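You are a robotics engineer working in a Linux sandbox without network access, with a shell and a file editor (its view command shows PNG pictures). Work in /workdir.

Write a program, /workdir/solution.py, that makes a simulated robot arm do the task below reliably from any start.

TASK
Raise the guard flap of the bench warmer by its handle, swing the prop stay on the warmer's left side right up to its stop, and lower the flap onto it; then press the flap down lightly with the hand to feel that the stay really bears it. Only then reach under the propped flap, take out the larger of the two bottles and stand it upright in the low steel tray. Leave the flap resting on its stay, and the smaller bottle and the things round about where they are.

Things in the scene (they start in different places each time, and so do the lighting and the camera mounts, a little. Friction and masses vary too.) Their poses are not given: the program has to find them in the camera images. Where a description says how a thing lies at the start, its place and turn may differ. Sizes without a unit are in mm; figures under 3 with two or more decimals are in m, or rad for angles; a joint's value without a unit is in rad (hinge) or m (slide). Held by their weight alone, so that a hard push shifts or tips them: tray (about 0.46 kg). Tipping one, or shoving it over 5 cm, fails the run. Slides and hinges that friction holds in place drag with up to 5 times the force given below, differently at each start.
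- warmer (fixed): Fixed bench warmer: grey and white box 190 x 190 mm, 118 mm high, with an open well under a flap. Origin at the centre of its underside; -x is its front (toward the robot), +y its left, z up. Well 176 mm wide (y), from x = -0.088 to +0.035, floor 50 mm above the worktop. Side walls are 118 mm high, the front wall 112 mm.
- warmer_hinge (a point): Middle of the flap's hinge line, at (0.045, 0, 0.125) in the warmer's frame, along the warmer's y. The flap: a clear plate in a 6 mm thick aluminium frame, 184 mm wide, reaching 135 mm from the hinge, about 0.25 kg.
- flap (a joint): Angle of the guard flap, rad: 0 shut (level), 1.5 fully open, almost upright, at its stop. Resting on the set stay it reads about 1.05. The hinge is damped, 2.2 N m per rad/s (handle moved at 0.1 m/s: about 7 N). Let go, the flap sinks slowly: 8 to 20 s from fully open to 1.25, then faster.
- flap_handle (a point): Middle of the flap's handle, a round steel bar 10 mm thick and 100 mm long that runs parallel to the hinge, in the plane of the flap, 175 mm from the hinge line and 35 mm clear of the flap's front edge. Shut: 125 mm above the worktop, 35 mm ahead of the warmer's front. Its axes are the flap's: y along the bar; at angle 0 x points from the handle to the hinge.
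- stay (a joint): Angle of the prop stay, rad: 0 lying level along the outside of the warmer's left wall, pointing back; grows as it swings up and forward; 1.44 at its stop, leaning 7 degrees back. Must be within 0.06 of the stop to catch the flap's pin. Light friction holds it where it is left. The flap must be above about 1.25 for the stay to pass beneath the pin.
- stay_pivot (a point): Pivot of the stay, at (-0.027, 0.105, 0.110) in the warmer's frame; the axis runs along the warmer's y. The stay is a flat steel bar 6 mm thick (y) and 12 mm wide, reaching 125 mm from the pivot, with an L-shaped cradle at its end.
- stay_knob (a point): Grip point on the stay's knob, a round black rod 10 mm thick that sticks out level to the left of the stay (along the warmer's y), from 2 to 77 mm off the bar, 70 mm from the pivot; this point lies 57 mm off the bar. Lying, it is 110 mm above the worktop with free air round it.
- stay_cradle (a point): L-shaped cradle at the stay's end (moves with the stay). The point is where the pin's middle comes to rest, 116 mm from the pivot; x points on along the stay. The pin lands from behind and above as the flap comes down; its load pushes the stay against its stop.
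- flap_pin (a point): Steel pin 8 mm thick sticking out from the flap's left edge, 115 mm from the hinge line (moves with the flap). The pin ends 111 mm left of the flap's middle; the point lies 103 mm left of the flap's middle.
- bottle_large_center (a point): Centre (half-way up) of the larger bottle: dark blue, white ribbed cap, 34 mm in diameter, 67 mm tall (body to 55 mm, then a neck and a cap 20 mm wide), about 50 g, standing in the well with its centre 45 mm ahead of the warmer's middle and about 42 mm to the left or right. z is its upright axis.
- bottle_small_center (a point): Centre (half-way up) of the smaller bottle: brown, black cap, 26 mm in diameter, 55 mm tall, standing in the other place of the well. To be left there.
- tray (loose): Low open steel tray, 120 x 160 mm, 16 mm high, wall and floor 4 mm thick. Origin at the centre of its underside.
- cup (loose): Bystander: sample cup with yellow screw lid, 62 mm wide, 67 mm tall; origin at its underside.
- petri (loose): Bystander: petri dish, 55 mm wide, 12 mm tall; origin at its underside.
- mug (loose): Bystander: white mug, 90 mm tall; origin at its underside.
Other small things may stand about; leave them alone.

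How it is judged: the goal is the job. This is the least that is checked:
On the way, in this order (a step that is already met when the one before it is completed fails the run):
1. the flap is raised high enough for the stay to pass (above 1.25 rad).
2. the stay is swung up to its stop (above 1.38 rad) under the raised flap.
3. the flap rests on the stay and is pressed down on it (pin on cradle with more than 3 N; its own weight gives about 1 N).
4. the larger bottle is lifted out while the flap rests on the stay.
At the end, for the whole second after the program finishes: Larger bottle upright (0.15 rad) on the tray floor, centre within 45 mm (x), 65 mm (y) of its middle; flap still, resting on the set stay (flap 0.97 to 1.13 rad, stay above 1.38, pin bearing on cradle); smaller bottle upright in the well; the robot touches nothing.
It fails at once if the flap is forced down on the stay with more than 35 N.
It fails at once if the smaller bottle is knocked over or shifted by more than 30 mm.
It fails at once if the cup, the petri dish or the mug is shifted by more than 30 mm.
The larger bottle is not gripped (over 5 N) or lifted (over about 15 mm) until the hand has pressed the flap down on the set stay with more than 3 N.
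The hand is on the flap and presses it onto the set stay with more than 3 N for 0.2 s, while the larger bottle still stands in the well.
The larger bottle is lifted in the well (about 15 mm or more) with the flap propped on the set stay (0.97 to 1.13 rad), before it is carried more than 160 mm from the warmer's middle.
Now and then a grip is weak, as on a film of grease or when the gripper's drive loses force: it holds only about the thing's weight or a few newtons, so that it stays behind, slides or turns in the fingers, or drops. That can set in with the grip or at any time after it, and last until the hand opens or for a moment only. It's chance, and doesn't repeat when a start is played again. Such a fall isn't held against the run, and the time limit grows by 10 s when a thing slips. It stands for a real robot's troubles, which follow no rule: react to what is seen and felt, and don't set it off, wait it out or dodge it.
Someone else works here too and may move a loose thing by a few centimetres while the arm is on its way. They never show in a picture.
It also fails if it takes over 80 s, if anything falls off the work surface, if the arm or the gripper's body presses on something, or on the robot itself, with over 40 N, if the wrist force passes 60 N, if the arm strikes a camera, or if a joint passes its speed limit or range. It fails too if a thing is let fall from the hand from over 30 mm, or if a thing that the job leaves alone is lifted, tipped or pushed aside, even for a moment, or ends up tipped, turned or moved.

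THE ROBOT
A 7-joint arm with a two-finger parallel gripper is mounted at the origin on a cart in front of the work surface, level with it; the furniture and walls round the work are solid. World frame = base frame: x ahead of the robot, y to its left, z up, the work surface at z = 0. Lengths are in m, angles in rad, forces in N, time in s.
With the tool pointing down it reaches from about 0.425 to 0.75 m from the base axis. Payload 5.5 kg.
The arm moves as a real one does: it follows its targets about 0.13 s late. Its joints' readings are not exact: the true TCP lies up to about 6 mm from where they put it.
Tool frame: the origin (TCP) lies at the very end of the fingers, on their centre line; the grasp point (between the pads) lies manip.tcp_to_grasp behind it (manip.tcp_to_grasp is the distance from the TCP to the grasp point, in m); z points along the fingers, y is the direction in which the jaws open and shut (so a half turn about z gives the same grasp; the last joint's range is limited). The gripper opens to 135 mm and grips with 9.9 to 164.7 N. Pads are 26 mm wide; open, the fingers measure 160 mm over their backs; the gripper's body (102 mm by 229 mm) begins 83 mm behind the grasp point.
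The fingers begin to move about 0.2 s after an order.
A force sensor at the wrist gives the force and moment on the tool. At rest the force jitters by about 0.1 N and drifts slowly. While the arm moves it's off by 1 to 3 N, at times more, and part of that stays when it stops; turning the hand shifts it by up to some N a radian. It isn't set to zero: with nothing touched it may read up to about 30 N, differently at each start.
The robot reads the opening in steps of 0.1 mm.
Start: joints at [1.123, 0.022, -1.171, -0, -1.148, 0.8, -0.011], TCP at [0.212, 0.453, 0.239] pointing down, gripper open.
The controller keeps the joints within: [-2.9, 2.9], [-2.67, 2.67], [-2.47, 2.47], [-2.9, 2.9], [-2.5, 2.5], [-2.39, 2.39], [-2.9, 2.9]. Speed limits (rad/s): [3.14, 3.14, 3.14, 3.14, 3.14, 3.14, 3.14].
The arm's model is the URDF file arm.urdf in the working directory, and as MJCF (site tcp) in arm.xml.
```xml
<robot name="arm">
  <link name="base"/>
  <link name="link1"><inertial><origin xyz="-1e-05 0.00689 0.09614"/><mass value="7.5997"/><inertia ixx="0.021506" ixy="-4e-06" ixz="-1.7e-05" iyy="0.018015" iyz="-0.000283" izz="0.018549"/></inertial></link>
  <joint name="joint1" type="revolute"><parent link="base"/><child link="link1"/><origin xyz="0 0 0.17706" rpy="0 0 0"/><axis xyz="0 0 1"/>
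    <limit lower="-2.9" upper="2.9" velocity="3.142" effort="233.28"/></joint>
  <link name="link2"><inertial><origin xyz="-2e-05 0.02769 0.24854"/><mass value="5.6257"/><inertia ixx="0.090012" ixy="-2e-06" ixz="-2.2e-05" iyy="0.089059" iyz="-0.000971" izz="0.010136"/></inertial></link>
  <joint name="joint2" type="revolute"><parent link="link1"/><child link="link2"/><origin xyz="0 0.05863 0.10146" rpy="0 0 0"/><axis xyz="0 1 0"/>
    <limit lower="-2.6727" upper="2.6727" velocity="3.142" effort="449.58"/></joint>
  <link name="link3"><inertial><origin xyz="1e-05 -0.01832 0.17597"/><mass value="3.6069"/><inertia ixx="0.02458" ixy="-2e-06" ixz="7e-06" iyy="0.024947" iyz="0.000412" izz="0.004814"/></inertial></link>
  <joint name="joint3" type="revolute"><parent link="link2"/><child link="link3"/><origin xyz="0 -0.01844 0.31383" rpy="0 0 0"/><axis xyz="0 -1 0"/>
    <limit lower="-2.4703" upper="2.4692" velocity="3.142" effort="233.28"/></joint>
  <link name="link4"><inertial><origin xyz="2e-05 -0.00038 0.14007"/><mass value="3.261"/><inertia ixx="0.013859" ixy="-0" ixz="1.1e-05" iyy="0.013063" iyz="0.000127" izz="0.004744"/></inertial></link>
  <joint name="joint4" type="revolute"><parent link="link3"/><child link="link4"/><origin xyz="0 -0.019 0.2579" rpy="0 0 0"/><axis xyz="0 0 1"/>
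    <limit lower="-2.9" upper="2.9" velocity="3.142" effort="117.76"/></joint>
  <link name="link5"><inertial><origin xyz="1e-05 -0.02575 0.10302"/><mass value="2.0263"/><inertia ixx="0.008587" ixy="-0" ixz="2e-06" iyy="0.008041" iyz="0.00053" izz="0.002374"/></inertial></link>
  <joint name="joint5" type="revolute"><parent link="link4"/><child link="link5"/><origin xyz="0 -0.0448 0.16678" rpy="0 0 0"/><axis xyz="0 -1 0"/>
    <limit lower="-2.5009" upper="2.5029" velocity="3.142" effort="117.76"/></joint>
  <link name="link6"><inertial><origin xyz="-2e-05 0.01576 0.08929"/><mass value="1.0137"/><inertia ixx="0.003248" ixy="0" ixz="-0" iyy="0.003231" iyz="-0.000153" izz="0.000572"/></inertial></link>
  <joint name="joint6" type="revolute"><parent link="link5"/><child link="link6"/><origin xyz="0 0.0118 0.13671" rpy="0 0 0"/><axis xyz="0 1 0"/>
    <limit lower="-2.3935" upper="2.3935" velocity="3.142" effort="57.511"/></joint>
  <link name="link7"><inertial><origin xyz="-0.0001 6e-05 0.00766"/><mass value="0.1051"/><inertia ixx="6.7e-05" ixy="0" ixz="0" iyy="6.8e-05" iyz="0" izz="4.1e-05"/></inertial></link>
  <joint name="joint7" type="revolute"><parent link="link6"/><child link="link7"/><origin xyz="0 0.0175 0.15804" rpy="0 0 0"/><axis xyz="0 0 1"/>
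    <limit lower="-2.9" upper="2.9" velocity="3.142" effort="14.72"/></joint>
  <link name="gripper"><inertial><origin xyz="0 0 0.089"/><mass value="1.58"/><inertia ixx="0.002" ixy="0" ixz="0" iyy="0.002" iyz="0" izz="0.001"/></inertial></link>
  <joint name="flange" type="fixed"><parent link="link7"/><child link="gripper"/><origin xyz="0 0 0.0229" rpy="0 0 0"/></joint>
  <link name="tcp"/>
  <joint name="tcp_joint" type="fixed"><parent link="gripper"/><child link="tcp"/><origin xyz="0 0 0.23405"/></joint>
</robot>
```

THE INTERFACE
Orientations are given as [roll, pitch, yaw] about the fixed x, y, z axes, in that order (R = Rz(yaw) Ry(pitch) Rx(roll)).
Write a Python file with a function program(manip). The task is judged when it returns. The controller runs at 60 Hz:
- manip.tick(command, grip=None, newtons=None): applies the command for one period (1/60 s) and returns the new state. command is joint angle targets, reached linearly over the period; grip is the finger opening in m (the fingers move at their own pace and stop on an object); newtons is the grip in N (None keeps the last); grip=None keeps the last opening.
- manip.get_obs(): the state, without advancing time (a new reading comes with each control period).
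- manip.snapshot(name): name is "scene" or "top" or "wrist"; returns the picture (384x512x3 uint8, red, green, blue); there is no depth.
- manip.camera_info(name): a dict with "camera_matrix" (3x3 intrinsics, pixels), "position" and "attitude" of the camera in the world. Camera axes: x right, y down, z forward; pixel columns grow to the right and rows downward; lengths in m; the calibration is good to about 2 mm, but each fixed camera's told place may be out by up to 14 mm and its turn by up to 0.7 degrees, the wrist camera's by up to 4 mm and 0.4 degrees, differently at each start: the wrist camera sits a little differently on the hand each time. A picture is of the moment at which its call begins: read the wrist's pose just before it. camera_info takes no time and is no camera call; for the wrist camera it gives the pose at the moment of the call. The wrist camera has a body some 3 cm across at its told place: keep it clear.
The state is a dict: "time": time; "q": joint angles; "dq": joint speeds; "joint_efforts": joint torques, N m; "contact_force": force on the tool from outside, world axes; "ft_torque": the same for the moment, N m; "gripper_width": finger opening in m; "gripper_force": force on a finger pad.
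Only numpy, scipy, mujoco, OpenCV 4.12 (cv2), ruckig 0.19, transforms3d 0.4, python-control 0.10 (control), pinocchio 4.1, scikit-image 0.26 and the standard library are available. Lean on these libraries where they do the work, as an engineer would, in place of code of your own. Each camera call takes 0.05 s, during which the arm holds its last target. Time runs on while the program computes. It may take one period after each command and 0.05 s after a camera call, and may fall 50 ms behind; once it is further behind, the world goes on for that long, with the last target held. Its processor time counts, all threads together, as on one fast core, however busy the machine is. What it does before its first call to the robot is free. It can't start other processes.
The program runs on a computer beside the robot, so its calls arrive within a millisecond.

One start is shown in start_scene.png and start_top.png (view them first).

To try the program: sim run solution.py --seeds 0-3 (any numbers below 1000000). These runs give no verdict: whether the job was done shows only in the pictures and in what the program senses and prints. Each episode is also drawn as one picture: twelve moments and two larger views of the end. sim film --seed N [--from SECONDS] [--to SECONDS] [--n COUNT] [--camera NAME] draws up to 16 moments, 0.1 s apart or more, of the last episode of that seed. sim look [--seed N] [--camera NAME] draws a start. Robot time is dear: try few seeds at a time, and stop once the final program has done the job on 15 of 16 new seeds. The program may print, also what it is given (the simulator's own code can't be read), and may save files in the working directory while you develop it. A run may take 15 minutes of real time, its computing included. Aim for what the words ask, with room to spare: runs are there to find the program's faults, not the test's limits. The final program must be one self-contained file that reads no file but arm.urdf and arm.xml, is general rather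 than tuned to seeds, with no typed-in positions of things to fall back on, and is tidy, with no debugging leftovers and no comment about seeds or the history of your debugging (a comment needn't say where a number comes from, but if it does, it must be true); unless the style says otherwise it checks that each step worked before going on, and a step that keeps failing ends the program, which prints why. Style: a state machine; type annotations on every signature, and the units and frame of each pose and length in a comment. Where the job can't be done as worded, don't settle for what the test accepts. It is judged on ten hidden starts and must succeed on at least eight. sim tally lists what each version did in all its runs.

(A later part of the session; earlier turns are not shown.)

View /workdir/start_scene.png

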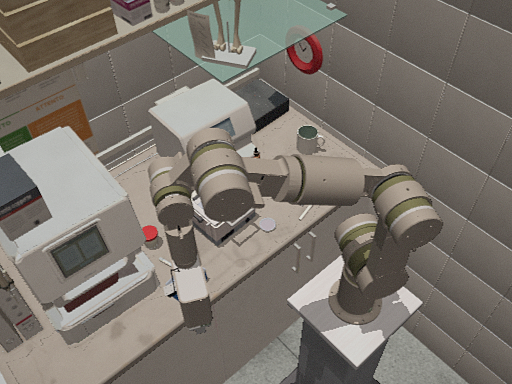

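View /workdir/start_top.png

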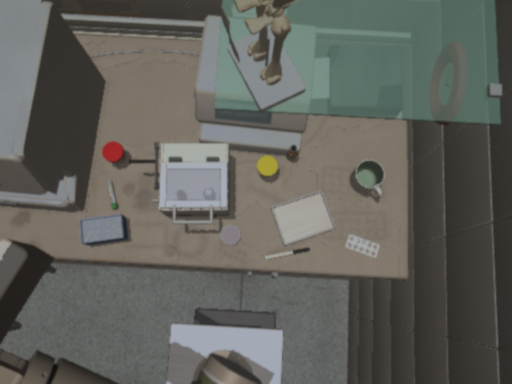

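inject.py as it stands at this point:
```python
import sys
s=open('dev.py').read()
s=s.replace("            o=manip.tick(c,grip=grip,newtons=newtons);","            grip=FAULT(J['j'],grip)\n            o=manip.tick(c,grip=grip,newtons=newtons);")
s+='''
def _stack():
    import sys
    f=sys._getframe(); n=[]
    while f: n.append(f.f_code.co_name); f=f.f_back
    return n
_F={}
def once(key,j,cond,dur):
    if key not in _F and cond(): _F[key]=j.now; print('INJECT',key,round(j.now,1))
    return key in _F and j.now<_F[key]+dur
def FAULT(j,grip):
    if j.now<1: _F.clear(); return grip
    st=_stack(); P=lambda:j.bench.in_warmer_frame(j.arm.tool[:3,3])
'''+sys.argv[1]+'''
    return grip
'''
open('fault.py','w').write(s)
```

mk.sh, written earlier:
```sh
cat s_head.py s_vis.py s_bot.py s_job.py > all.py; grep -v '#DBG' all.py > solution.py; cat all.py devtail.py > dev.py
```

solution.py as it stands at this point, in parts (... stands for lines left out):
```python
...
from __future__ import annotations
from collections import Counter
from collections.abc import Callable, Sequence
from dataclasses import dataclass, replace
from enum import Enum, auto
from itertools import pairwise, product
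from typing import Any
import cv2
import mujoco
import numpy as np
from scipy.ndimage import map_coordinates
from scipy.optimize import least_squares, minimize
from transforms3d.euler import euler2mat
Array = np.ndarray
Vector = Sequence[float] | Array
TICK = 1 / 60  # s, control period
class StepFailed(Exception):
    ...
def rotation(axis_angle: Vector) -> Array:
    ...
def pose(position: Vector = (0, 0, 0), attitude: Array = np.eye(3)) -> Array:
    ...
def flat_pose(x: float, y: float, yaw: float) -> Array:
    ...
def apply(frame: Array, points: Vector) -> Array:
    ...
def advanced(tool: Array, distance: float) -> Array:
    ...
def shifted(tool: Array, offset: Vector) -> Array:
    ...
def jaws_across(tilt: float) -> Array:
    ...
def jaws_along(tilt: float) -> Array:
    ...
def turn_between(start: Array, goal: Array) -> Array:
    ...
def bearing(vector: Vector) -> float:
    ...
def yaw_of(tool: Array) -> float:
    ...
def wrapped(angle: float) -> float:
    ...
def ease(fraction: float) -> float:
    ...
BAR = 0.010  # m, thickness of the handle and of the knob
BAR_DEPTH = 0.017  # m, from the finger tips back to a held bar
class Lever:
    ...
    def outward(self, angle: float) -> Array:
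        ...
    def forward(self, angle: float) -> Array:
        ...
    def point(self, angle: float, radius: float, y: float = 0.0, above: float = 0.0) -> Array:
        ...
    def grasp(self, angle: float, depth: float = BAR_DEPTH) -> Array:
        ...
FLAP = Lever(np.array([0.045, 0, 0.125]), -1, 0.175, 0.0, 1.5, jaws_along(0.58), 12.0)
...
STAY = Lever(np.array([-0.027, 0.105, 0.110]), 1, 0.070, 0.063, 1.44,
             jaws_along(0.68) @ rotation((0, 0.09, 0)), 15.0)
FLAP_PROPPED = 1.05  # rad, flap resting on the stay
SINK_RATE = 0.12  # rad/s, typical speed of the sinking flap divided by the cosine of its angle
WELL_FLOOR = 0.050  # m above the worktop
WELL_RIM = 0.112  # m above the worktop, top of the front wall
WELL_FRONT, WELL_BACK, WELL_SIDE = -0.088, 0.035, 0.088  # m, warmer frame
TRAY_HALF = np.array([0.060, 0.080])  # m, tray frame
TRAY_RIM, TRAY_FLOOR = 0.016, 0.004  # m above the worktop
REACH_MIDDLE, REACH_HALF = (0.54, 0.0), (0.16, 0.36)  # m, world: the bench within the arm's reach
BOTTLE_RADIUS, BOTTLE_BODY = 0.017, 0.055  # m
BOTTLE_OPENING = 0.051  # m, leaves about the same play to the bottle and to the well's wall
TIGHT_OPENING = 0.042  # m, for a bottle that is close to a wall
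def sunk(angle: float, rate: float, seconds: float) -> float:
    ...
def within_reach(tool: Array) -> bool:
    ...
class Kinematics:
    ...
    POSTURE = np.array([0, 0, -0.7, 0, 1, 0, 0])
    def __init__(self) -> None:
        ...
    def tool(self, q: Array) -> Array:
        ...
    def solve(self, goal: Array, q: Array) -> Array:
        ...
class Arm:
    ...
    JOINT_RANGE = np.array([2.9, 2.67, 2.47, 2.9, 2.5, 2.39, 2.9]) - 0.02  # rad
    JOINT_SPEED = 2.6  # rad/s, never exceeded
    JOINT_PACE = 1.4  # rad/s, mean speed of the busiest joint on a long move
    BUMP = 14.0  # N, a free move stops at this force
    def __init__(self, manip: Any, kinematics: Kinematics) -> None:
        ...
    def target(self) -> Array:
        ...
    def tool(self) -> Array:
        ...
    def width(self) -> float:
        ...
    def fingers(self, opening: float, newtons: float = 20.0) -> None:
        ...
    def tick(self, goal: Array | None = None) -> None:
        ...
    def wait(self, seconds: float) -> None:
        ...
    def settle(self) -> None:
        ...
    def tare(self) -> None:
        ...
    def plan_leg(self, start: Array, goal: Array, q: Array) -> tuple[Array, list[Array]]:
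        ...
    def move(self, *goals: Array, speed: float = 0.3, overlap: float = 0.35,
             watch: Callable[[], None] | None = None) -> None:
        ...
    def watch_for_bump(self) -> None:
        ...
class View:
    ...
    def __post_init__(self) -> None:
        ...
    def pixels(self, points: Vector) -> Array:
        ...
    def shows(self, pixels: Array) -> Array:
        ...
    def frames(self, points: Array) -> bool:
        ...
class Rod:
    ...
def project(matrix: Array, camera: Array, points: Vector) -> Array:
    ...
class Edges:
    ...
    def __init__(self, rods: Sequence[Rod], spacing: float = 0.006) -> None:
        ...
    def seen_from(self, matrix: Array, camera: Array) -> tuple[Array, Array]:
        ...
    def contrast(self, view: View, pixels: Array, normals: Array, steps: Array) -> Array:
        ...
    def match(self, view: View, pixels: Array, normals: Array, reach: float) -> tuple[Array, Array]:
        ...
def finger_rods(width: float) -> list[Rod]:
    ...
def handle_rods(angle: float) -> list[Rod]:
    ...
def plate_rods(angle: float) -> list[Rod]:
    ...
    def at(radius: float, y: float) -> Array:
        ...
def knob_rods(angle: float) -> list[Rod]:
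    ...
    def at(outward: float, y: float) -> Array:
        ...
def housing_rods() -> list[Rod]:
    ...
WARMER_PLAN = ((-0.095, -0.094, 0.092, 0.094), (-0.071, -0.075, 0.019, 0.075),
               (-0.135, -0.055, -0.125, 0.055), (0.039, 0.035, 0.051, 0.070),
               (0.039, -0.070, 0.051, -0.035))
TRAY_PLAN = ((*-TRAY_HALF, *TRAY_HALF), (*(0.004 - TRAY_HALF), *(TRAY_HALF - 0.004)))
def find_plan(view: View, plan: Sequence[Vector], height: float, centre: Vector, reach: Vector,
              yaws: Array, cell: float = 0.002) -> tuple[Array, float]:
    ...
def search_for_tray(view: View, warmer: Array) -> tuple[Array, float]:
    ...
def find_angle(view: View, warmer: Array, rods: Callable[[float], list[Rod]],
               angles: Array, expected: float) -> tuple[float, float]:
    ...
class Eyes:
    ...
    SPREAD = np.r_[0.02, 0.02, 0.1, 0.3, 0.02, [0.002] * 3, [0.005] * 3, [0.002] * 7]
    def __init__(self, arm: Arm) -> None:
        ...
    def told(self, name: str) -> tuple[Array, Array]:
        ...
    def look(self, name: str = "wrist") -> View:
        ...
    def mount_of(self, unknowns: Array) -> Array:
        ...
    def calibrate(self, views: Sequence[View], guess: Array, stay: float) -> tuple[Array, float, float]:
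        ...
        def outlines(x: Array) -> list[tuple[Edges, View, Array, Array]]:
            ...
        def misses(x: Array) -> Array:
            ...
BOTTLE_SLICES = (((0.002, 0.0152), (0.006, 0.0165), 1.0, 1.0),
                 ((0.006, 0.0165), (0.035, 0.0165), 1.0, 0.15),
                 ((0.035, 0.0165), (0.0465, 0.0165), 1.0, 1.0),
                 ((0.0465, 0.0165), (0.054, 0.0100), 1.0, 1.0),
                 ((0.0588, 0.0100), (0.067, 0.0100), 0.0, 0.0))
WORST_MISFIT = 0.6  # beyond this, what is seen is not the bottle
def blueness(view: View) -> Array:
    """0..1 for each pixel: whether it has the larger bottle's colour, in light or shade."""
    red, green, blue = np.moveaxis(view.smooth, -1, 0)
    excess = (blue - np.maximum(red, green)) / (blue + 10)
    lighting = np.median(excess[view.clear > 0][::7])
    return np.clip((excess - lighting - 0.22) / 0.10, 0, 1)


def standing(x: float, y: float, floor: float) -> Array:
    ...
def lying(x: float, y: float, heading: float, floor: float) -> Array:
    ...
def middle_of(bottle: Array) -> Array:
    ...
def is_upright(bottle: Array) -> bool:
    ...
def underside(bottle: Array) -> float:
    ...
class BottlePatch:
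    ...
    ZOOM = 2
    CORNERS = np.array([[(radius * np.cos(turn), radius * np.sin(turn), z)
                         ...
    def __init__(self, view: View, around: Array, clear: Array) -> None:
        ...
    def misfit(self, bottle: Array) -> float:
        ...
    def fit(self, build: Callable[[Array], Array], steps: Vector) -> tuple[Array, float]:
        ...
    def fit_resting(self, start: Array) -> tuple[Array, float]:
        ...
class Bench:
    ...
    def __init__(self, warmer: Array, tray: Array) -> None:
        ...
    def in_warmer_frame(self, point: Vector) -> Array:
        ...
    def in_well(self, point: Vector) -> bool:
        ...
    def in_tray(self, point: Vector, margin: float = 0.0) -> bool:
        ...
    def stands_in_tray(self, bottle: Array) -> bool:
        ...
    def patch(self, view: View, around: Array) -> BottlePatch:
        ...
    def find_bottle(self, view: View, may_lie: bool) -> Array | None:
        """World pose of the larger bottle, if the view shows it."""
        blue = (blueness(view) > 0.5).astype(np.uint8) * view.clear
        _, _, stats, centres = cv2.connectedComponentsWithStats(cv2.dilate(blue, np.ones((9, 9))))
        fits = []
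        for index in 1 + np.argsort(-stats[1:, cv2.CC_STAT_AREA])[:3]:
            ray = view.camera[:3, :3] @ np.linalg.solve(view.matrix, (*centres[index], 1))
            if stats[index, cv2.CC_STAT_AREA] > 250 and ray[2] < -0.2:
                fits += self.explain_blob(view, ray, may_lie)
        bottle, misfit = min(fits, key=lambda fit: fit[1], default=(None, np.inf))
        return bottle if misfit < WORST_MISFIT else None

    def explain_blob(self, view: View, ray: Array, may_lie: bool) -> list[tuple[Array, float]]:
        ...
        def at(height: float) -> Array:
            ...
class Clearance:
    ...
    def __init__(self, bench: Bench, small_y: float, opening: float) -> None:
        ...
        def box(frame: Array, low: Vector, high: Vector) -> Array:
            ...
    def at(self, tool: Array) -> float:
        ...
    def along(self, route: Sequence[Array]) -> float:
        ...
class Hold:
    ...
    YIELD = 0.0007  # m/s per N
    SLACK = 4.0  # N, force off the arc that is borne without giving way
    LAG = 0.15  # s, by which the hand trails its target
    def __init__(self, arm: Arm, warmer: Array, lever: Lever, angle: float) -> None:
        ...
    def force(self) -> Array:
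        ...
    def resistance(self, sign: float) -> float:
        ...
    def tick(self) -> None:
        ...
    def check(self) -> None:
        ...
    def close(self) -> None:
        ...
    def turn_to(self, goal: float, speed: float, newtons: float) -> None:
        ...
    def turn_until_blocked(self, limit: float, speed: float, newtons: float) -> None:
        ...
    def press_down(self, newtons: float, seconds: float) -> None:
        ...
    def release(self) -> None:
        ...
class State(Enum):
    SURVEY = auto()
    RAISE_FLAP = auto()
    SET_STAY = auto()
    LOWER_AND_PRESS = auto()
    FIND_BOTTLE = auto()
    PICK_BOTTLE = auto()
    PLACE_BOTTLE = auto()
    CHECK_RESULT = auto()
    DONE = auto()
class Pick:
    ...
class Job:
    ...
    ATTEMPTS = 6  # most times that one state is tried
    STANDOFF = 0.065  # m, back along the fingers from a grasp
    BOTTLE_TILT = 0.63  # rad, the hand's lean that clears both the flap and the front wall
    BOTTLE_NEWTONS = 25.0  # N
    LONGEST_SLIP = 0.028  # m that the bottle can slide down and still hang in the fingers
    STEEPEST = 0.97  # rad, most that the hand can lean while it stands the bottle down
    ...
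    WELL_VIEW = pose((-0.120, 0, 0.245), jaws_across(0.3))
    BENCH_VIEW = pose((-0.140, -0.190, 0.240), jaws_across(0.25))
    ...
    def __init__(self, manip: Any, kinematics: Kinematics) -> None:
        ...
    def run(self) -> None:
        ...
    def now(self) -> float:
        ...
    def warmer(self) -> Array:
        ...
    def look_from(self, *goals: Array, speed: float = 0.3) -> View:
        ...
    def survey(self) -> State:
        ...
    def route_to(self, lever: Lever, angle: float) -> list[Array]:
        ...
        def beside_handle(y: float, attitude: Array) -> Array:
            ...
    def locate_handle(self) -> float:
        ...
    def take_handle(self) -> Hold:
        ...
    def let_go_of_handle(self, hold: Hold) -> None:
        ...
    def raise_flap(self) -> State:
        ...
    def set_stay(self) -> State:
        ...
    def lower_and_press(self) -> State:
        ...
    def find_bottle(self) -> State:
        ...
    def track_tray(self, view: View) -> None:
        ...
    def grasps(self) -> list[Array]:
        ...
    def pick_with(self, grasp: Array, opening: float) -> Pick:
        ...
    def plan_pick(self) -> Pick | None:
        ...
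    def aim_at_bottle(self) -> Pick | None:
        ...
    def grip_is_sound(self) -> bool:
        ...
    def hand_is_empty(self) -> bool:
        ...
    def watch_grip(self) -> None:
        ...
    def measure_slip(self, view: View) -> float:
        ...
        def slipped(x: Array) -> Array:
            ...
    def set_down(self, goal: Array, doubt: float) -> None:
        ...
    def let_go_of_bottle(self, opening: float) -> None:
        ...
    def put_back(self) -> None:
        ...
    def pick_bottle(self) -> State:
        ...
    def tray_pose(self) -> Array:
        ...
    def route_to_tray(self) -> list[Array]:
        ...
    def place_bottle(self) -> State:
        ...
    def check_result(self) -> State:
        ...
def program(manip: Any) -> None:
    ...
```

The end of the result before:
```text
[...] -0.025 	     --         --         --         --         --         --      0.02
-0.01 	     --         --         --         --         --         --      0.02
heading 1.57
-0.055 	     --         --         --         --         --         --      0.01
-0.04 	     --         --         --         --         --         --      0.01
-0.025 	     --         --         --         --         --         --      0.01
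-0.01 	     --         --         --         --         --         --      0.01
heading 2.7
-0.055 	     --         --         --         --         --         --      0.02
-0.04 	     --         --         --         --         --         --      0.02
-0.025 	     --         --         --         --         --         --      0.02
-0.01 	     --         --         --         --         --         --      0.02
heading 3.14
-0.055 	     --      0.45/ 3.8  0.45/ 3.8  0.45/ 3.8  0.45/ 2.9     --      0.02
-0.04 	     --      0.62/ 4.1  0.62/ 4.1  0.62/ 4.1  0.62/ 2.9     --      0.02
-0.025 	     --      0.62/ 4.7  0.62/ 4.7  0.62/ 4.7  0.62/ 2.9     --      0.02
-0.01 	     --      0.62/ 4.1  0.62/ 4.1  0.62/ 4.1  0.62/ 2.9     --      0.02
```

```bash
cd /workdir && python inject.py "    if once('slide',j,lambda:'pick_bottle' in st and 'watch_grip' not in st and grip==0 and j.arm.tool[2,3]>j.pick.grasp[2,3]+.02,.1): return .0345"
sim run fault.py --seeds 16,18
```

```text
seed 16: ran (52.26 s, 0.76 s of it while the program computed)
  peaks (forces smoothed over 0.04 s; joint_speed as a share of its limit): {'wrist_N': 20.29, 'joint_speed': 0.55}; upsets: ['tray was moved 20 mm at 44.3 s']
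  printed:
    cal [ 0.5693  0.1319 -0.04  ] 0.36 -> [0.5653 0.1331] -0.0482 [0.284 0.811] [0.0029 0.0011 0.0022] [-0.     -0.0001  0.0001  0.0007 -0.      0.      0.0006]
    raised 1.5238095238095284 1.5050625249506926 [0.005  0.0003]
    stay 0.2840100767171685 0.3 0.8530367237670216
    stay set 1.4692857142857167 1.3806904834580824 [ 0.0006 -0.0032] 2.914744599238497
    flap 1.5 1.3963369243702255 1.440336924370226 0.6591910157182259
    pressed 1.0450520382655433 1.0518084196040571 [-0.0001  0.0002] 4.754159787059876
       blob [(1, 0.68)]
       blob [(1, 0.1)]
    plan 0.00824732073610284 0.051 [-0.0479 -0.0386  0.0775] [0. 0. 1.] [ 0.5885 -0.0284 -0.808 ]
    aim 0.0947655439376831
    plan 0.007126137922816335 0.051 [-0.0492 -0.0385  0.0775] [0. 0. 1.] [ 0.5885 -0.0284 -0.808 ]
    slip 0.08550846576690674 0.03337860107421875 [-0.0018 -0.      0.005 ] [ 0.0178  0.     -0.0126]
    INJECT slide 35.2
    36.9 s: PICK_BOTTLE failed: the grip on the bottle gave way (opening 33 mm).
       blob [(1, 0.68), (0, 0.68), (0, 0.6)]
       blob [(1, 0.1), (0, 0.23), (0, 0.44)]
    plan tight 0.0034089310623063654 [-0.0599 -0.0373  0.0775] [0. 0. 1.]
    aim 0.14781087636947632
    plan tight 0.0024787294453676167 [-0.061  -0.037   0.0775] [0. 0. 1.]
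    slip 0.044910311698913574 0.022936701774597168 [-0.001  -0.     -0.0001] [ 0.0061 -0.     -0.0031]
    slip 0.06932276487350464 0.03939080238342285 [-0.0015  0.     -0.0005] [ 0.0151  0.     -0.0075]
    slip 0.3887737989425659 0.2690078020095825 [-0.018  -0.      0.0131] [ 0.1835  0.     -0.0715]
    tray [ 0.4749 -0.2157 -0.24  ] [ 0.5083 -0.2136 -0.24  ] 0.5705090761184692
    floor -0.0016000000000000528
    tray [ 0.5083 -0.2136 -0.24  ] [ 0.5083 -0.2136 -0.24  ] 0.6326627731323242
       blob [(1, 0.77), (0, 0.81), (0, 0.98)]
    final None
    49.4 s: CHECK_RESULT failed: the bottle is not seen standing in the tray.
       blob [(1, 0.4), (0, 0.71), (0, 1.14)]
    tray [ 0.5083 -0.2136 -0.24  ] [ 0.502  -0.2059 -0.24  ] 0.750530481338501
    50.8 s: the flap is propped and the bottle stands in the tray.
    saved r19997
seed 18: ran (59.87 s, 1.05 s of it while the program computed)
  peaks (forces smoothed over 0.04 s; joint_speed as a share of its limit): {'wrist_N': 21.3, 'joint_speed': 0.55}
  printed:
    tray search (array([ 0.4932, -0.2571, -0.4   ]), 0.6982017159461975) [ 0.4932 -0.2571 -0.4   ] 0.6982017159461975
    cal [0.5785 0.1254 0.14  ] 0.32999999999999996 -> [0.5761 0.1257] 0.1293 [0.295 0.831] [ 0.003  -0.0002  0.0026] [-0.      0.0001  0.0002  0.0007  0.0003 -0.0004  0.0006]
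    raised 1.5066666666666697 1.5059515818138152 [ 0.0017 -0.0006]
    stay 0.29451091104797006 0.32 0.8489290862868926
    stay set 1.4971428571428607 1.387968995853801 [ 0.0005 -0.004 ] 5.469748297446889
    flap 1.5 1.3924794368312632 1.4204794368312637 0.6855584989692851
    pressed 1.046897688138451 1.0525156359038061 [-0.0004  0.0002] 6.178040256636553
       blob [(1, 0.64)]
       blob [(1, 0.05)]
       blob [(1, 2.63)]
    plan 0.009946662614153681 0.051 [-0.0457  0.0396  0.0775] [0. 0. 1.] [ 0.5842  0.0759 -0.808 ]
    aim 0.05535697937011719
    plan 0.011037763974772111 0.051 [-0.0444  0.0394  0.0775] [0. 0. 1.] [ 0.5842  0.0759 -0.808 ]
    slip 0.015513837337493896 0.015768885612487793 [-0.0035  0.      0.0038] [ 0.0377  0.     -0.0262]
    INJECT slide 37.4
    39.1 s: PICK_BOTTLE failed: the grip on the bottle gave way (opening 33 mm).
       blob [(1, 0.64), (0, 0.43), (0, 0.45)]
       blob [(1, 5.3), (0, 5.83), (0, 5.85)]
       blob [(1, 0.96), (0, 0.66), (0, 0.69)]
    tray [ 0.4932 -0.2571 -0.4   ] [ 0.4903 -0.2537 -0.4   ] 0.3491981327533722
    plan 0.010819029094249727 0.051 [-0.1493  0.211   0.017 ] [0.9917 0.1286 0.    ] [ 0.  0. -1.]
    aim 1.0289433896541595
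       blob [(1, 10.37), (0, 1.0), (0, 1.0)]
       blob [(1, 0.75), (0, 1.0), (0, 0.56)]
       blob [(1, 1.0), (0, 1.0), (0, 1.0)]
    plan tight 0.0 [-0.0737 -0.038   0.067 ] [0.1483 0.9889 0.    ]
    44.4 s: there is no room for the hand round the bottle.
       blob [(1, 0.64), (0, 0.43), (0, 0.46)]
       blob [(1, 5.61), (0, 6.2), (0, 6.23)]
       blob [(1, 1.0), (0, 0.63), (0, 1.0)]
    tray [ 0.4932 -0.2571 -0.4   ] [ 0.4903 -0.2537 -0.4   ] 0.34729570150375366
    plan 0.011211066263764932 0.051 [-0.1494  0.2107  0.017 ] [0.992 0.126 0.   ] [ 0.  0. -1.]
    aim 1.0247889012098312
       blob [(1, 0.76), (0, 1.0), (0, 0.6)]
       blob [(1, 1.0), (0, 1.0), (0, 1.0)]
       blob [(1, 0.64), (0, 0.43), (0, 0.45)]
       blob [(1, 0.98), (0, 0.6), (0, 1.0)]
       blob [(1, 0.86), (0, 0.45), (0, 1.0)]
    tray [ 0.4932 -0.2571 -0.4   ] [ 0.4903 -0.2537 -0.4   ] 0.34310927987098694
    plan 0.012000000000000064 0.051 [-0.1494  0.2103  0.017 ] [0.9932 0.1167 0.    ] [ 0.  0. -1.]
    aim 1.0335406064987183
       blob [(1, 0.74), (0, 1.0), (0, 1.0)]
       blob [(1, 1.0), (0, 1.0), (0, 1.0)]
       blob [(1, 0.64), (0, 0.43), (0, 0.45)]
       blob [(1, 0.96), (0, 0.56), (0, 1.0)]
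       blob [(1, 0.87), (0, 0.88), (0, 1.0)]
    tray [ 0.4932 -0.2571 -0.4   ] [ 0.4903 -0.2537 -0.4   ] 0.34350237250328064
    plan 0.011385857185973819 0.051 [-0.1494  0.2108  0.017 ] [0.9922 0.1247 0.    ] [ 0.  0. -1.]
    aim 1.028746858239174
    Giving up: FIND_BOTTLE has been tried 6 times.
    saved r03965
seed 16 drawn, picture: /workdir/pics/film_28_16.png
seed 18 drawn, picture: /workdir/pics/film_28_18.png
2 run
```

```bash
cd /workdir && cat > t3.py <<'E'
from solution import *
import pickle
out=[]
for fn,ts in (('r19997',(44,49.5,51)),('r03965',(39.5,41,44))):
    d=pickle.load(open(f'd/{fn}.pkl','rb')); print([(round(r[1],1),r[8]) for r in d['rec']])
    R=[r for r in d['rec'] if r[1]>ts[0]][:3]
    V=[View(*r[2:8]) for r in R]
    out+=[np.hstack([v.image[:300,:,::-1] for v in V]),np.hstack([np.dstack([blueness(v)*255,blueness(v)*255,v.clear*80])[:300].astype(np.uint8) for v in V])]
cv2.imwrite('m.png',np.vstack(out))
E
python t3.py
```

View /workdir/m.png

```text
[(0.0, 'program'), (2.5, 'survey'), (4.3, 'survey'), (5.3, 'survey'), (15.0, 'set_stay'), (21.0, 'locate_handle'), (30.7, 'find_bottle'), (32.3, 'aim_at_bottle'), (34.8, 'pick_bottle'), (38.1, 'find_bottle'), (39.5, 'aim_at_bottle'), (42.0, 'pick_bottle'), (43.1, 'pick_bottle'), (45.6, 'place_bottle'), (49.4, 'check_result'), (50.8, 'find_bottle')]
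[(0.0, 'program'), (2.9, 'survey'), (4.6, 'survey'), (6.4, 'survey'), (7.5, 'survey'), (17.0, 'set_stay'), (23.2, 'locate_handle'), (33.0, 'find_bottle'), (34.5, 'aim_at_bottle'), (37.0, 'pick_bottle'), (40.3, 'find_bottle'), (42.3, 'aim_at_bottle'), (44.4, 'find_bottle'), (45.8, 'find_bottle'), (47.7, 'aim_at_bottle'), (49.8, 'find_bottle'), (51.2, 'find_bottle'), (53.1, 'aim_at_bottle'), (55.2, 'find_bottle'), (56.6, 'find_bottle'), (58.5, 'aim_at_bottle')]
```

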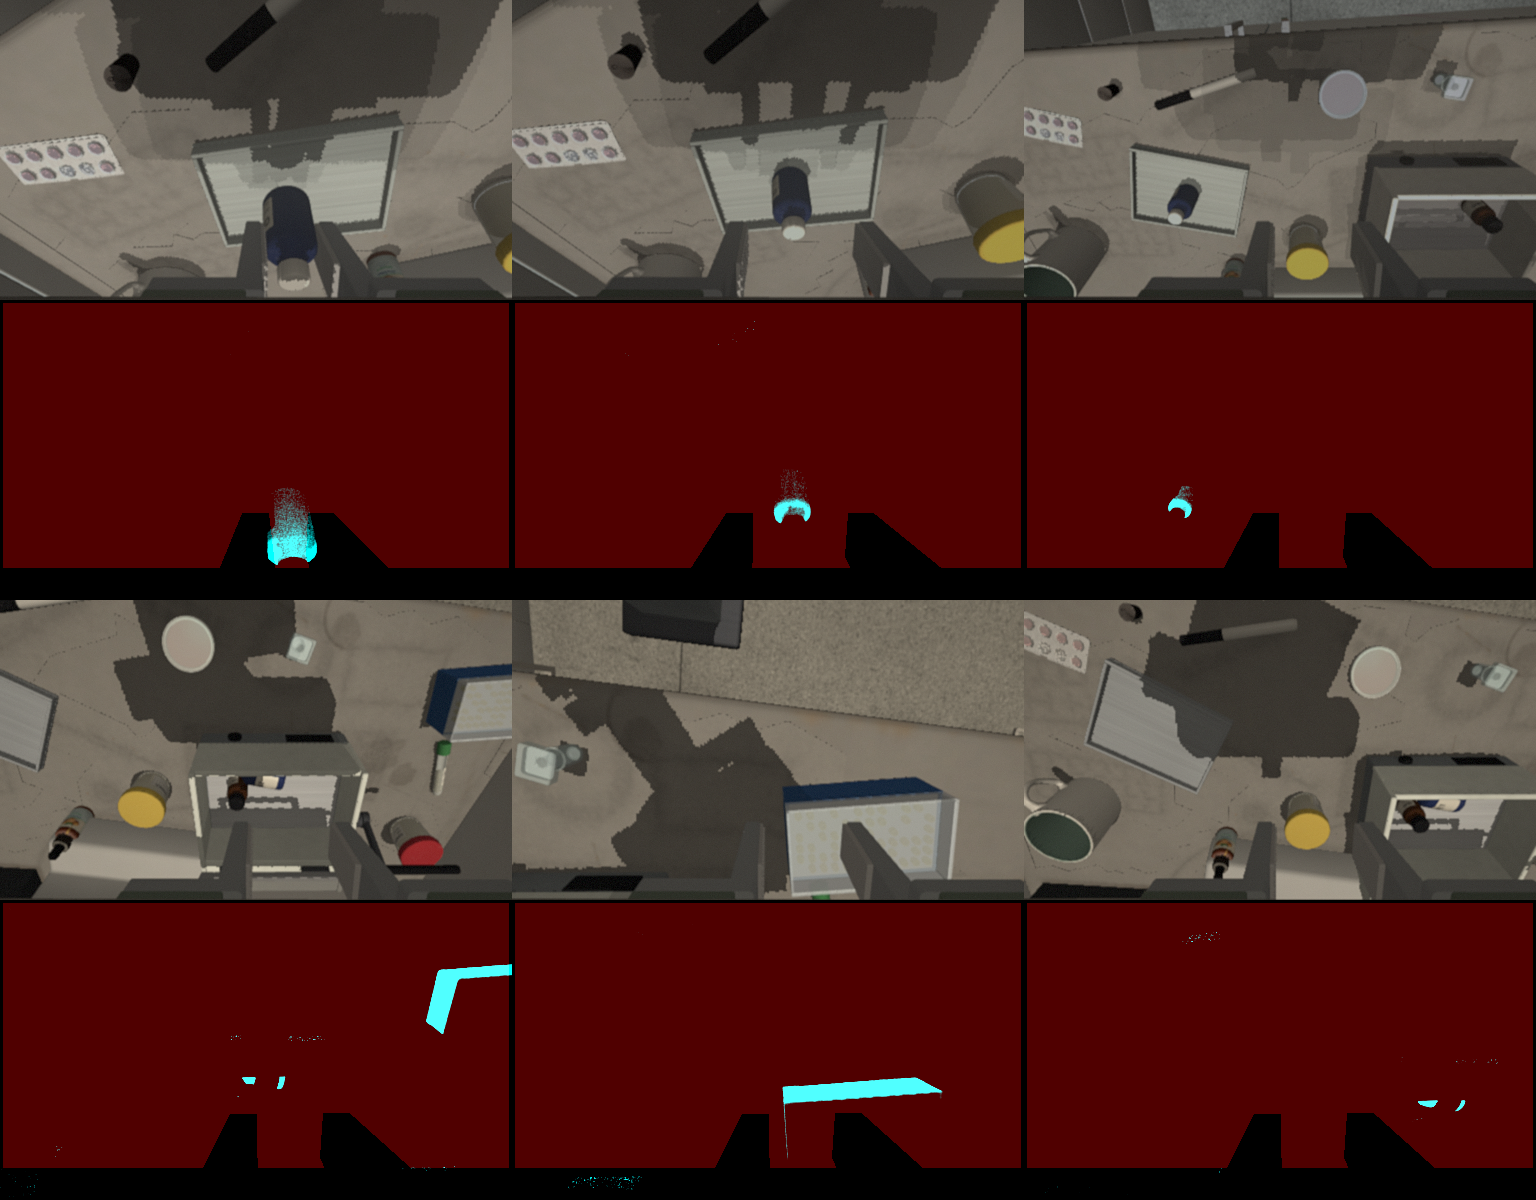

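```bash
cd /workdir && cat > t3.py <<'E'
from solution import *
import pickle,glob
np.set_printoptions(precision=2,suppress=True,linewidth=170); k=Kinematics(); tiles=[]
for fn in sorted(glob.glob('d/r*.pkl')):
    d=pickle.load(open(fn,'rb')); R=[r for r in d['rec'] if r[8]=='check_result'][:1]; R0=[r for r in d['rec'] if r[8]=='aim_at_bottle'][:1]
    if not R: continue
    t=[]
    for r in R0+R:
        v=View(*r[2:8]); red,g,b=np.moveaxis(v.smooth,-1,0); e=(b-np.maximum(red,g))/(b+10); l=np.median(e[v.clear>0]); x=e-l
        lv=np.digitize(x,[.10,.14,.18,.22,.27]); pal=np.array([(0,0,0),(120,0,0),(0,140,0),(0,200,255),(0,0,255),(255,255,255)],np.uint8)
        t+=[v.image[130:290,200:380,::-1],pal[lv][130:290,200:380]]; print(fn,r[8],round(float(l),2),end=' ')
    print(); tiles.append(np.hstack(t))
tiles=tiles[:16]; tiles+= [tiles[0]*0]*(len(tiles)%2)
cv2.imwrite('m.png',np.vstack([np.hstack(tiles[i:i+2]) for i in range(0,len(tiles),2)]))
E
python t3.py
```

View /workdir/m.png

```text
d/r01780.pkl aim_at_bottle -0.14 d/r01780.pkl check_result -0.15 
d/r01795.pkl aim_at_bottle -0.13 d/r01795.pkl check_result -0.14 
d/r10091.pkl aim_at_bottle -0.11 d/r10091.pkl check_result -0.11 
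d/r19997.pkl aim_at_bottle -0.14 d/r19997.pkl check_result -0.15 
d/r21699.pkl aim_at_bottle -0.18 d/r21699.pkl check_result -0.2 
d/r22221.pkl aim_at_bottle -0.14 d/r22221.pkl check_result -0.14 
d/r24105.pkl aim_at_bottle -0.24 d/r24105.pkl check_result -0.25 
d/r42954.pkl aim_at_bottle -0.14 d/r42954.pkl check_result -0.14 
d/r59605.pkl aim_at_bottle -0.15 d/r59605.pkl check_result -0.17 
d/r62010.pkl aim_at_bottle -0.11 d/r62010.pkl check_result -0.12 
d/r80827.pkl aim_at_bottle -0.14 d/r80827.pkl check_result -0.15 
d/r84386.pkl aim_at_bottle -0.2 d/r84386.pkl check_result -0.22 
d/r90066.pkl aim_at_bottle -0.1 d/r90066.pkl check_result -0.1 
d/r94225.pkl aim_at_bottle -0.19 d/r94225.pkl check_result -0.2
```

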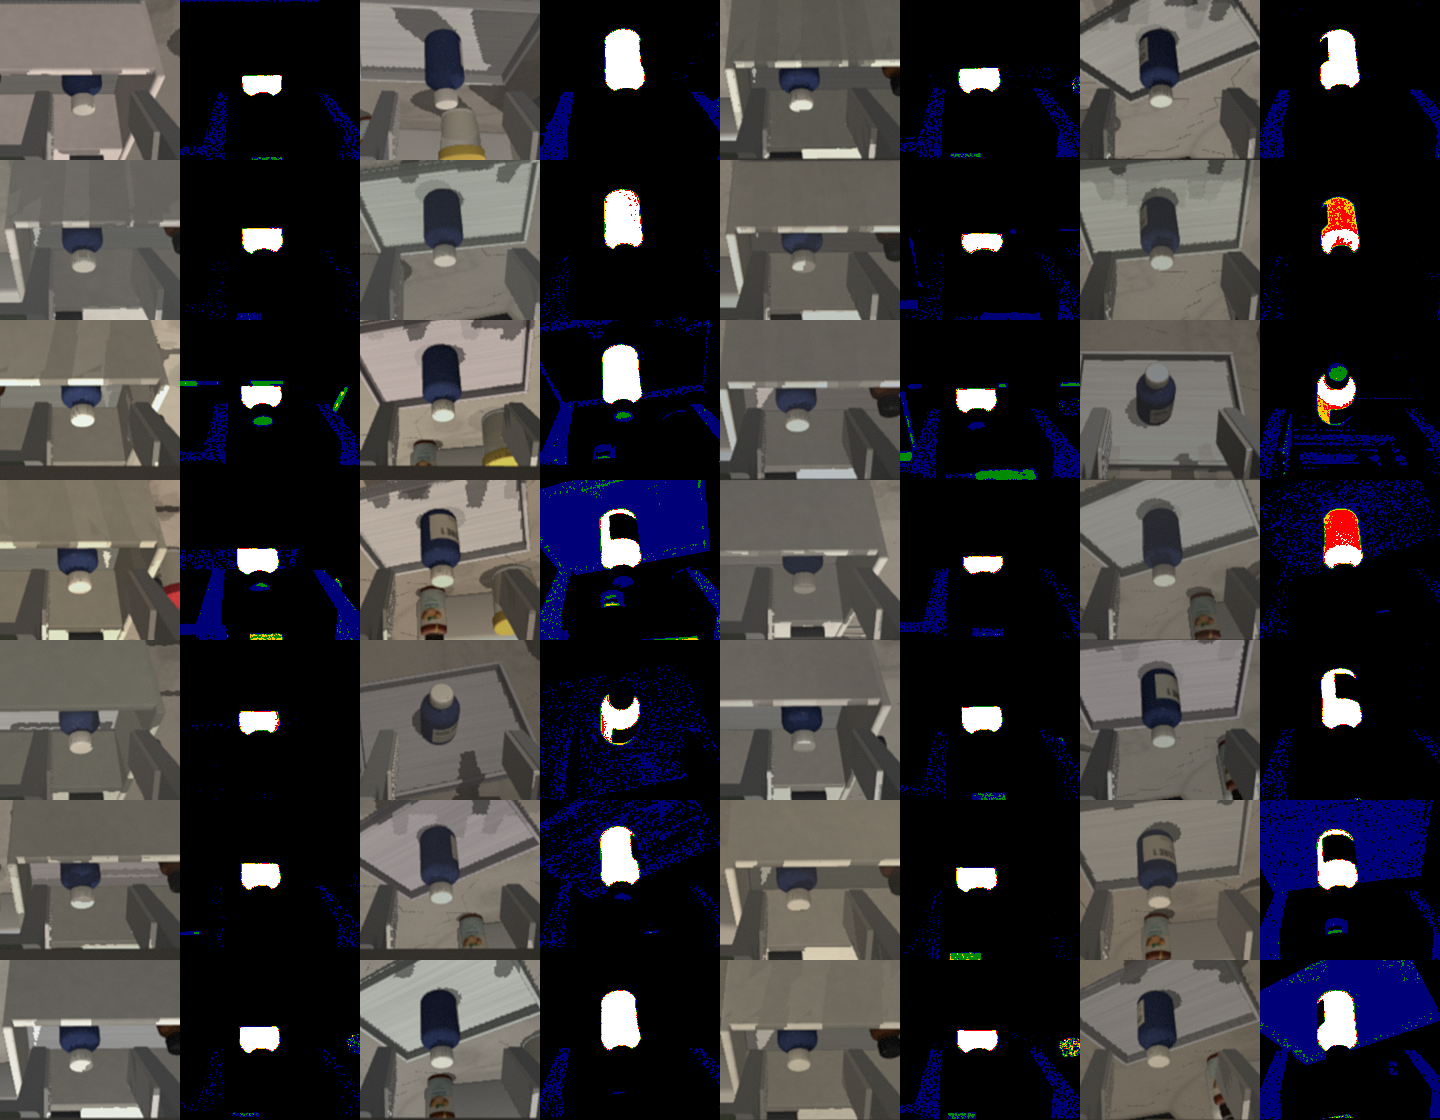

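```bash
cd /workdir && cp solution.py old.py && python - <<'E'
s=open('s_bot.py').read()
def rep(a,b):
    global s
    assert s.count(a)==1,(s.count(a),a)
    s=s.replace(a,b)
rep('''    excess = (blue - np.maximum(red, green)) / (blue + 10)
    lighting = np.median(excess[view.clear > 0][::7])
    return np.clip((excess - lighting - 0.22) / 0.10, 0, 1)
''','''    excess = cv2.medianBlur((blue - np.maximum(red, green)) / (blue + 10), 3)
    lighting = np.median(excess[view.clear > 0][::7])
    telling = (blue > 20) & (red < 120)  # near black and near white, colour means little
    return np.clip((excess - lighting - 0.16) / 0.05, 0, 1) * telling
''')
rep('''            ray = view.camera[:3, :3] @ np.linalg.solve(view.matrix, (*centres[index], 1))
            if stats[index, cv2.CC_STAT_AREA] > 250 and ray[2] < -0.2:
                fits += self.explain_blob(view, ray, may_lie)
''','''            left, _, width, height, area = stats[index]
            ray = view.camera[:3, :3] @ np.linalg.solve(view.matrix, (*centres[index], 1))
            if area < 250 or ray[2] > -0.2 or left < 3 or left + width > blue.shape[1] - 3:
                continue
            size = max(width, height) / view.matrix[0, 0] * (view.camera[2, 3] - 0.05) / -ray[2]  # m
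            print('   size',size) #DBG
            if size < 0.095:  # or else it is some other blue thing
                fits += self.explain_blob(view, ray, may_lie)
''')
open('s_bot.py','w').write(s)
E
sh mk.sh; cat > t3.py <<'E'
import old,all as new,numpy as np
import pickle,glob,io,contextlib
np.set_printoptions(precision=3,suppress=True,linewidth=170); k=new.Kinematics()
for fn in sorted(glob.glob('d/r*.pkl')):
    d=pickle.load(open(fn,'rb'))
    if 'tray' not in d or 'warmer' not in d: continue
    for r in d['rec']:
        if r[8] not in('find_bottle','check_result','aim_at_bottle','place_bottle'): continue
        out=f'{fn[2:8]} {r[1]:.0f} {r[8][:5]}'
        if r[8]=='place_bottle': continue
        for M in (old,new):
            v=M.View(*r[2:8]); B=M.Bench(d['warmer'],d['tray']); buf=io.StringIO()
            with contextlib.redirect_stdout(buf): b=B.find_bottle(v,r[1]>36)
            out+=' | None' if b is None else f' | {B.in_warmer_frame(M.middle_of(b))} {B.patch(v,M.middle_of(b)).misfit(b):.2f}'
        print(out,[l.split()[1][:5] for l in buf.getvalue().splitlines() if 'size' in l])
E
python t3.py
```

```text
r01780 31 find_ | [-0.046  0.045  0.077] 0.06 | [-0.045  0.045  0.077] 0.06 ['0.052']
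r01780 33 aim_a | [-0.043  0.045  0.077] 0.12 | [-0.042  0.045  0.077] 0.12 ['0.059', '0.053']
r01780 48 check | [-0.064 -0.24   0.032] 0.03 | [-0.064 -0.241  0.032] 0.04 ['0.054']
r01795 32 find_ | [-0.043 -0.04   0.077] 0.06 | [-0.042 -0.04   0.077] 0.07 ['0.148', '0.054']
r01795 33 aim_a | [-0.043 -0.04   0.077] 0.06 | [-0.042 -0.041  0.077] 0.08 ['0.053']
r01795 44 check | [-0.036 -0.387  0.032] 0.05 | [-0.036 -0.387  0.032] 0.06 ['0.054']
r03965 33 find_ | [-0.046  0.04   0.077] 0.06 | [-0.045  0.04   0.077] 0.08 ['0.054']
r03965 35 aim_a | [-0.045  0.039  0.077] 0.06 | [-0.044  0.039  0.077] 0.08 ['0.053']
r03965 40 find_ | [-0.149  0.211  0.017] 0.39 | [-0.063 -0.013  0.067] 0.40 ['0.029', '0.029']
r03965 42 aim_a | None | None ['0.124', '0.062']
r03965 44 find_ | [-0.074 -0.038  0.067] 0.51 | None ['0.037', '0.027']
r03965 46 find_ | [-0.149  0.211  0.017] 0.39 | None ['0.029', '0.029']
r03965 48 aim_a | None | None ['0.125', '0.033', '0.030']
r03965 50 find_ | None | None ['0.037', '0.027']
r03965 51 find_ | [-0.149  0.21   0.017] 0.39 | None ['0.029', '0.029']
r03965 53 aim_a | None | None ['0.125', '0.063']
r03965 55 find_ | None | None ['0.037', '0.027']
r03965 57 find_ | [-0.149  0.211  0.017] 0.39 | [-0.075 -0.045  0.067] 0.59 ['0.029', '0.029']
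r03965 59 aim_a | None | None ['0.124', '0.063']
r09560 31 find_ | [-0.042 -0.037  0.077] 0.08 | [-0.042 -0.037  0.077] 0.05 ['0.054']
r09560 32 aim_a | [-0.042 -0.038  0.077] 0.04 | [-0.041 -0.038  0.077] 0.06 ['0.052']
r09560 42 find_ | [-0.108 -0.11   0.017] 0.31 | [-0.108 -0.111  0.017] 0.24 ['0.041', '0.037']
r10091 31 find_ | [-0.042 -0.037  0.077] 0.08 | [-0.041 -0.037  0.077] 0.05 ['0.055']
r10091 32 aim_a | [-0.042 -0.038  0.077] 0.04 | [-0.042 -0.038  0.077] 0.06 ['0.053']
r10091 42 find_ | [-0.07  -0.279  0.028] 0.11 | [-0.07  -0.278  0.028] 0.08 ['0.053']
r10091 44 aim_a | [-0.071 -0.279  0.028] 0.04 | [-0.071 -0.278  0.028] 0.04 ['0.051']
r10091 52 check | [-0.057 -0.421  0.032] 0.10 | [-0.058 -0.421  0.032] 0.04 ['0.053']
r13976 30 find_ | [-0.048 -0.038  0.077] 0.10 | [-0.047 -0.038  0.077] 0.07 ['0.050']
r13976 32 aim_a | [-0.049 -0.039  0.077] 0.10 | [-0.047 -0.038  0.077] 0.07 ['0.052']
r13976 40 aim_a | [-0.049 -0.038  0.077] 0.10 | [-0.047 -0.038  0.077] 0.06 ['0.052']
r13976 46 aim_a | [-0.013 -0.018  0.067] 0.16 | [-0.011 -0.018  0.067] 0.04 ['0.057']
r13976 46 aim_a | [-0.014 -0.018  0.067] 0.19 | [-0.011 -0.017  0.067] 0.04 ['0.058']
r13976 50 aim_a | [-0.008 -0.018  0.067] 0.19 | [-0.007 -0.018  0.067] 0.04 ['0.059']
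r13976 51 aim_a | [-0.008 -0.018  0.067] 0.16 | [-0.003 -0.016  0.067] 0.04 ['0.058']
r13976 54 aim_a | [-0.008 -0.013  0.067] 0.10 | [-0.002 -0.01   0.067] 0.03 ['0.063']
r13976 58 aim_a | [-0.011  0.002  0.067] 0.34 | [-0.002  0.005  0.067] 0.12 ['0.074']
r13976 60 find_ | [-0.004  0.007  0.067] 0.38 | [-0.006  0.006  0.067] 0.14 ['0.071']
r19997 31 find_ | [-0.048 -0.039  0.077] 0.10 | [-0.048 -0.038  0.077] 0.08 ['0.048']
r19997 32 aim_a | [-0.049 -0.038  0.077] 0.09 | [-0.048 -0.038  0.077] 0.07 ['0.053']
r19997 38 find_ | [-0.06  -0.037  0.077] 0.10 | [-0.059 -0.037  0.077] 0.09 ['0.049']
r19997 40 aim_a | [-0.061 -0.037  0.077] 0.15 | [-0.06  -0.037  0.077] 0.09 ['0.050']
r19997 49 check | None | [-0.038 -0.35   0.032] 0.06 ['0.052']
r19997 51 find_ | [-0.035 -0.351  0.032] 0.40 | [-0.036 -0.35   0.032] 0.07 ['0.056']
r21699 31 find_ | [-0.046  0.041  0.077] 0.06 | [-0.046  0.041  0.077] 0.07 ['0.054']
r21699 33 aim_a | [-0.045  0.04   0.077] 0.05 | [-0.044  0.04   0.077] 0.07 ['0.048', '0.053', '0.021']
r21699 44 check | [-0.08  -0.277  0.032] 0.03 | [-0.08  -0.277  0.032] 0.04 ['0.052', '0.021']
r22221 31 find_ | [-0.045 -0.038  0.077] 0.17 | [-0.044 -0.037  0.077] 0.06 ['0.052']
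r22221 33 aim_a | [-0.045 -0.038  0.077] 0.05 | [-0.044 -0.038  0.077] 0.06 ['0.052']
r22221 42 find_ | [-0.092 -0.225  0.017] 0.14 | [-0.092 -0.225  0.017] 0.10 ['0.062']
r22221 44 aim_a | [-0.093 -0.226  0.017] 0.16 | [-0.093 -0.226  0.017] 0.13 ['0.055']
r22221 53 find_ | [-0.042 -0.365  0.021] 0.30 | [-0.042 -0.365  0.021] 0.17 ['0.060']
r22221 56 aim_a | [-0.043 -0.364  0.021] 0.18 | [-0.043 -0.364  0.021] 0.12 ['0.040']
r22221 66 check | [-0.045 -0.357  0.032] 0.39 | [-0.046 -0.357  0.032] 0.10 ['0.046']
r24105 32 find_ | [-0.041  0.042  0.077] 0.18 | [-0.04   0.042  0.077] 0.11 ['0.056', '0.043']
r24105 34 aim_a | None | [-0.039  0.042  0.077] 0.07 ['0.054', '0.026']
r24105 44 check | [-0.071 -0.298  0.032] 0.14 | [-0.071 -0.298  0.032] 0.16 ['0.053', '0.029']
r42954 32 find_ | [-0.045  0.045  0.077] 0.26 | [-0.044  0.045  0.077] 0.05 ['0.054']
r42954 34 aim_a | [-0.043  0.044  0.077] 0.08 | [-0.042  0.044  0.077] 0.05 ['0.054']
r42954 44 check | [-0.126 -0.281  0.032] 0.44 | [-0.127 -0.28   0.032] 0.03 ['0.052']
r55524 32 find_ | [-0.041 -0.045  0.077] 0.07 | [-0.04  -0.045  0.077] 0.08 ['0.050']
r55524 33 aim_a | [-0.042 -0.043  0.077] 0.05 | [-0.041 -0.043  0.077] 0.06 ['0.052']
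r55524 37 find_ | [-0.04  -0.044  0.077] 0.07 | [-0.039 -0.044  0.077] 0.08 ['0.050']
r55524 38 aim_a | [-0.041 -0.043  0.077] 0.04 | [-0.04  -0.043  0.077] 0.07 ['0.053']
r55524 45 find_ | [-0.039 -0.044  0.077] 0.06 | [-0.038 -0.044  0.077] 0.07 ['0.050']
r55524 46 aim_a | [-0.04  -0.042  0.077] 0.04 | [-0.039 -0.042  0.077] 0.06 ['0.052']
r55524 50 find_ | [-0.038 -0.044  0.077] 0.06 | [-0.038 -0.043  0.077] 0.07 ['0.051']
r55524 51 aim_a | [-0.04  -0.042  0.077] 0.04 | [-0.039 -0.042  0.077] 0.05 ['0.052']
r59605 30 find_ | [-0.045  0.043  0.077] 0.24 | [-0.044  0.043  0.077] 0.10 ['0.056']
r59605 32 aim_a | [-0.044  0.042  0.077] 0.10 | [-0.043  0.042  0.077] 0.06 ['0.052']
r59605 41 find_ | [-0.19  -0.206  0.017] 0.17 | [-0.191 -0.206  0.017] 0.15 ['0.064']
r59605 43 aim_a | [-0.187 -0.204  0.017] 0.12 | [-0.188 -0.204  0.017] 0.10 ['0.041']
r59605 56 check | [-0.14  -0.356  0.032] 0.18 | [-0.14  -0.355  0.032] 0.11 ['0.047']
r62010 31 find_ | [-0.041  0.043  0.077] 0.09 | [-0.041  0.043  0.077] 0.09 ['0.058']
r62010 33 aim_a | [-0.039  0.042  0.077] 0.04 | [-0.039  0.042  0.077] 0.04 ['0.051']
r62010 44 check | [-0.049 -0.334  0.032] 0.11 | [-0.049 -0.335  0.032] 0.11 ['0.054']
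r65044 31 find_ | [-0.043 -0.041  0.077] 0.06 | [-0.042 -0.041  0.077] 0.08 ['0.067', '0.052']
r65044 32 aim_a | [-0.042 -0.04   0.077] 0.09 | [-0.042 -0.04   0.077] 0.09 ['0.053']
r65044 39 find_ | [-0.043 -0.04   0.077] 0.07 | [-0.043 -0.04   0.077] 0.09 ['0.052']
r65044 40 aim_a | [-0.042 -0.039  0.077] 0.10 | [-0.041 -0.039  0.077] 0.10 ['0.053']
r65044 47 find_ | [-0.042 -0.039  0.077] 0.08 | [-0.041 -0.039  0.077] 0.08 ['0.050']
r65044 48 aim_a | [-0.041 -0.038  0.077] 0.08 | [-0.04  -0.038  0.077] 0.09 ['0.053']
r65044 55 find_ | [-0.041 -0.039  0.077] 0.07 | [-0.041 -0.038  0.077] 0.08 ['0.050']
r65044 56 aim_a | [-0.04  -0.037  0.077] 0.08 | [-0.04  -0.037  0.077] 0.09 ['0.053']
r65719 31 find_ | [-0.047  0.042  0.077] 0.11 | [-0.046  0.042  0.077] 0.12 ['0.051', '0.036']
r65719 33 aim_a | [-0.045  0.041  0.077] 0.05 | [-0.044  0.041  0.077] 0.07 ['0.054', '0.062']
r65719 40 aim_a | [-0.044  0.042  0.077] 0.05 | [-0.044  0.042  0.077] 0.07 ['0.053', '0.033']
r65719 46 aim_a | [-0.003  0.07   0.067] 0.24 | [-0.004  0.07   0.067] 0.20 ['0.049']
r65719 48 find_ | [-0.01   0.07   0.067] 0.12 | [-0.011  0.069  0.067] 0.20 ['0.067', '0.032']
r65719 48 find_ | [-0.01   0.07   0.067] 0.12 | [-0.011  0.069  0.067] 0.20 ['0.069', '0.071']
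r65719 48 find_ | [-0.01   0.07   0.067] 0.12 | [-0.011  0.069  0.067] 0.19 ['0.069', '0.051']
r65719 49 find_ | [-0.01   0.07   0.067] 0.13 | [-0.011  0.069  0.067] 0.21 ['0.069', '0.061']
r80827 31 find_ | [-0.041 -0.041  0.077] 0.09 | [-0.041 -0.041  0.077] 0.07 ['0.056']
r80827 33 aim_a | [-0.041 -0.041  0.077] 0.04 | [-0.04  -0.041  0.077] 0.04 ['0.052']
r80827 44 check | [-0.058 -0.311  0.032] 0.04 | [-0.058 -0.311  0.032] 0.05 ['0.054']
r84386 32 find_ | [-0.043 -0.042  0.077] 0.14 | [-0.043 -0.042  0.077] 0.13 ['0.049']
r84386 34 aim_a | [-0.044 -0.042  0.077] 0.05 | [-0.043 -0.042  0.077] 0.06 ['0.053']
r84386 44 check | [-0.114 -0.288  0.032] 0.18 | [-0.114 -0.288  0.032] 0.19 ['0.055']
r90066 53 find_ | [-0.042 -0.039  0.077] 0.06 | [-0.041 -0.039  0.077] 0.05 ['0.142', '0.054']
r90066 54 aim_a | [-0.041 -0.039  0.077] 0.04 | [-0.041 -0.038  0.077] 0.04 ['0.051']
r90066 65 check | [-0.025 -0.307  0.032] 0.03 | [-0.025 -0.307  0.032] 0.03 ['0.053']
r94225 32 find_ | [-0.046 -0.037  0.077] 0.06 | [-0.045 -0.037  0.077] 0.07 ['0.052']
r94225 33 aim_a | [-0.046 -0.037  0.077] 0.05 | [-0.045 -0.038  0.077] 0.08 ['0.053']
r94225 44 check | [-0.019 -0.323  0.032] 0.05 | [-0.02  -0.323  0.032] 0.07 ['0.053']
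```

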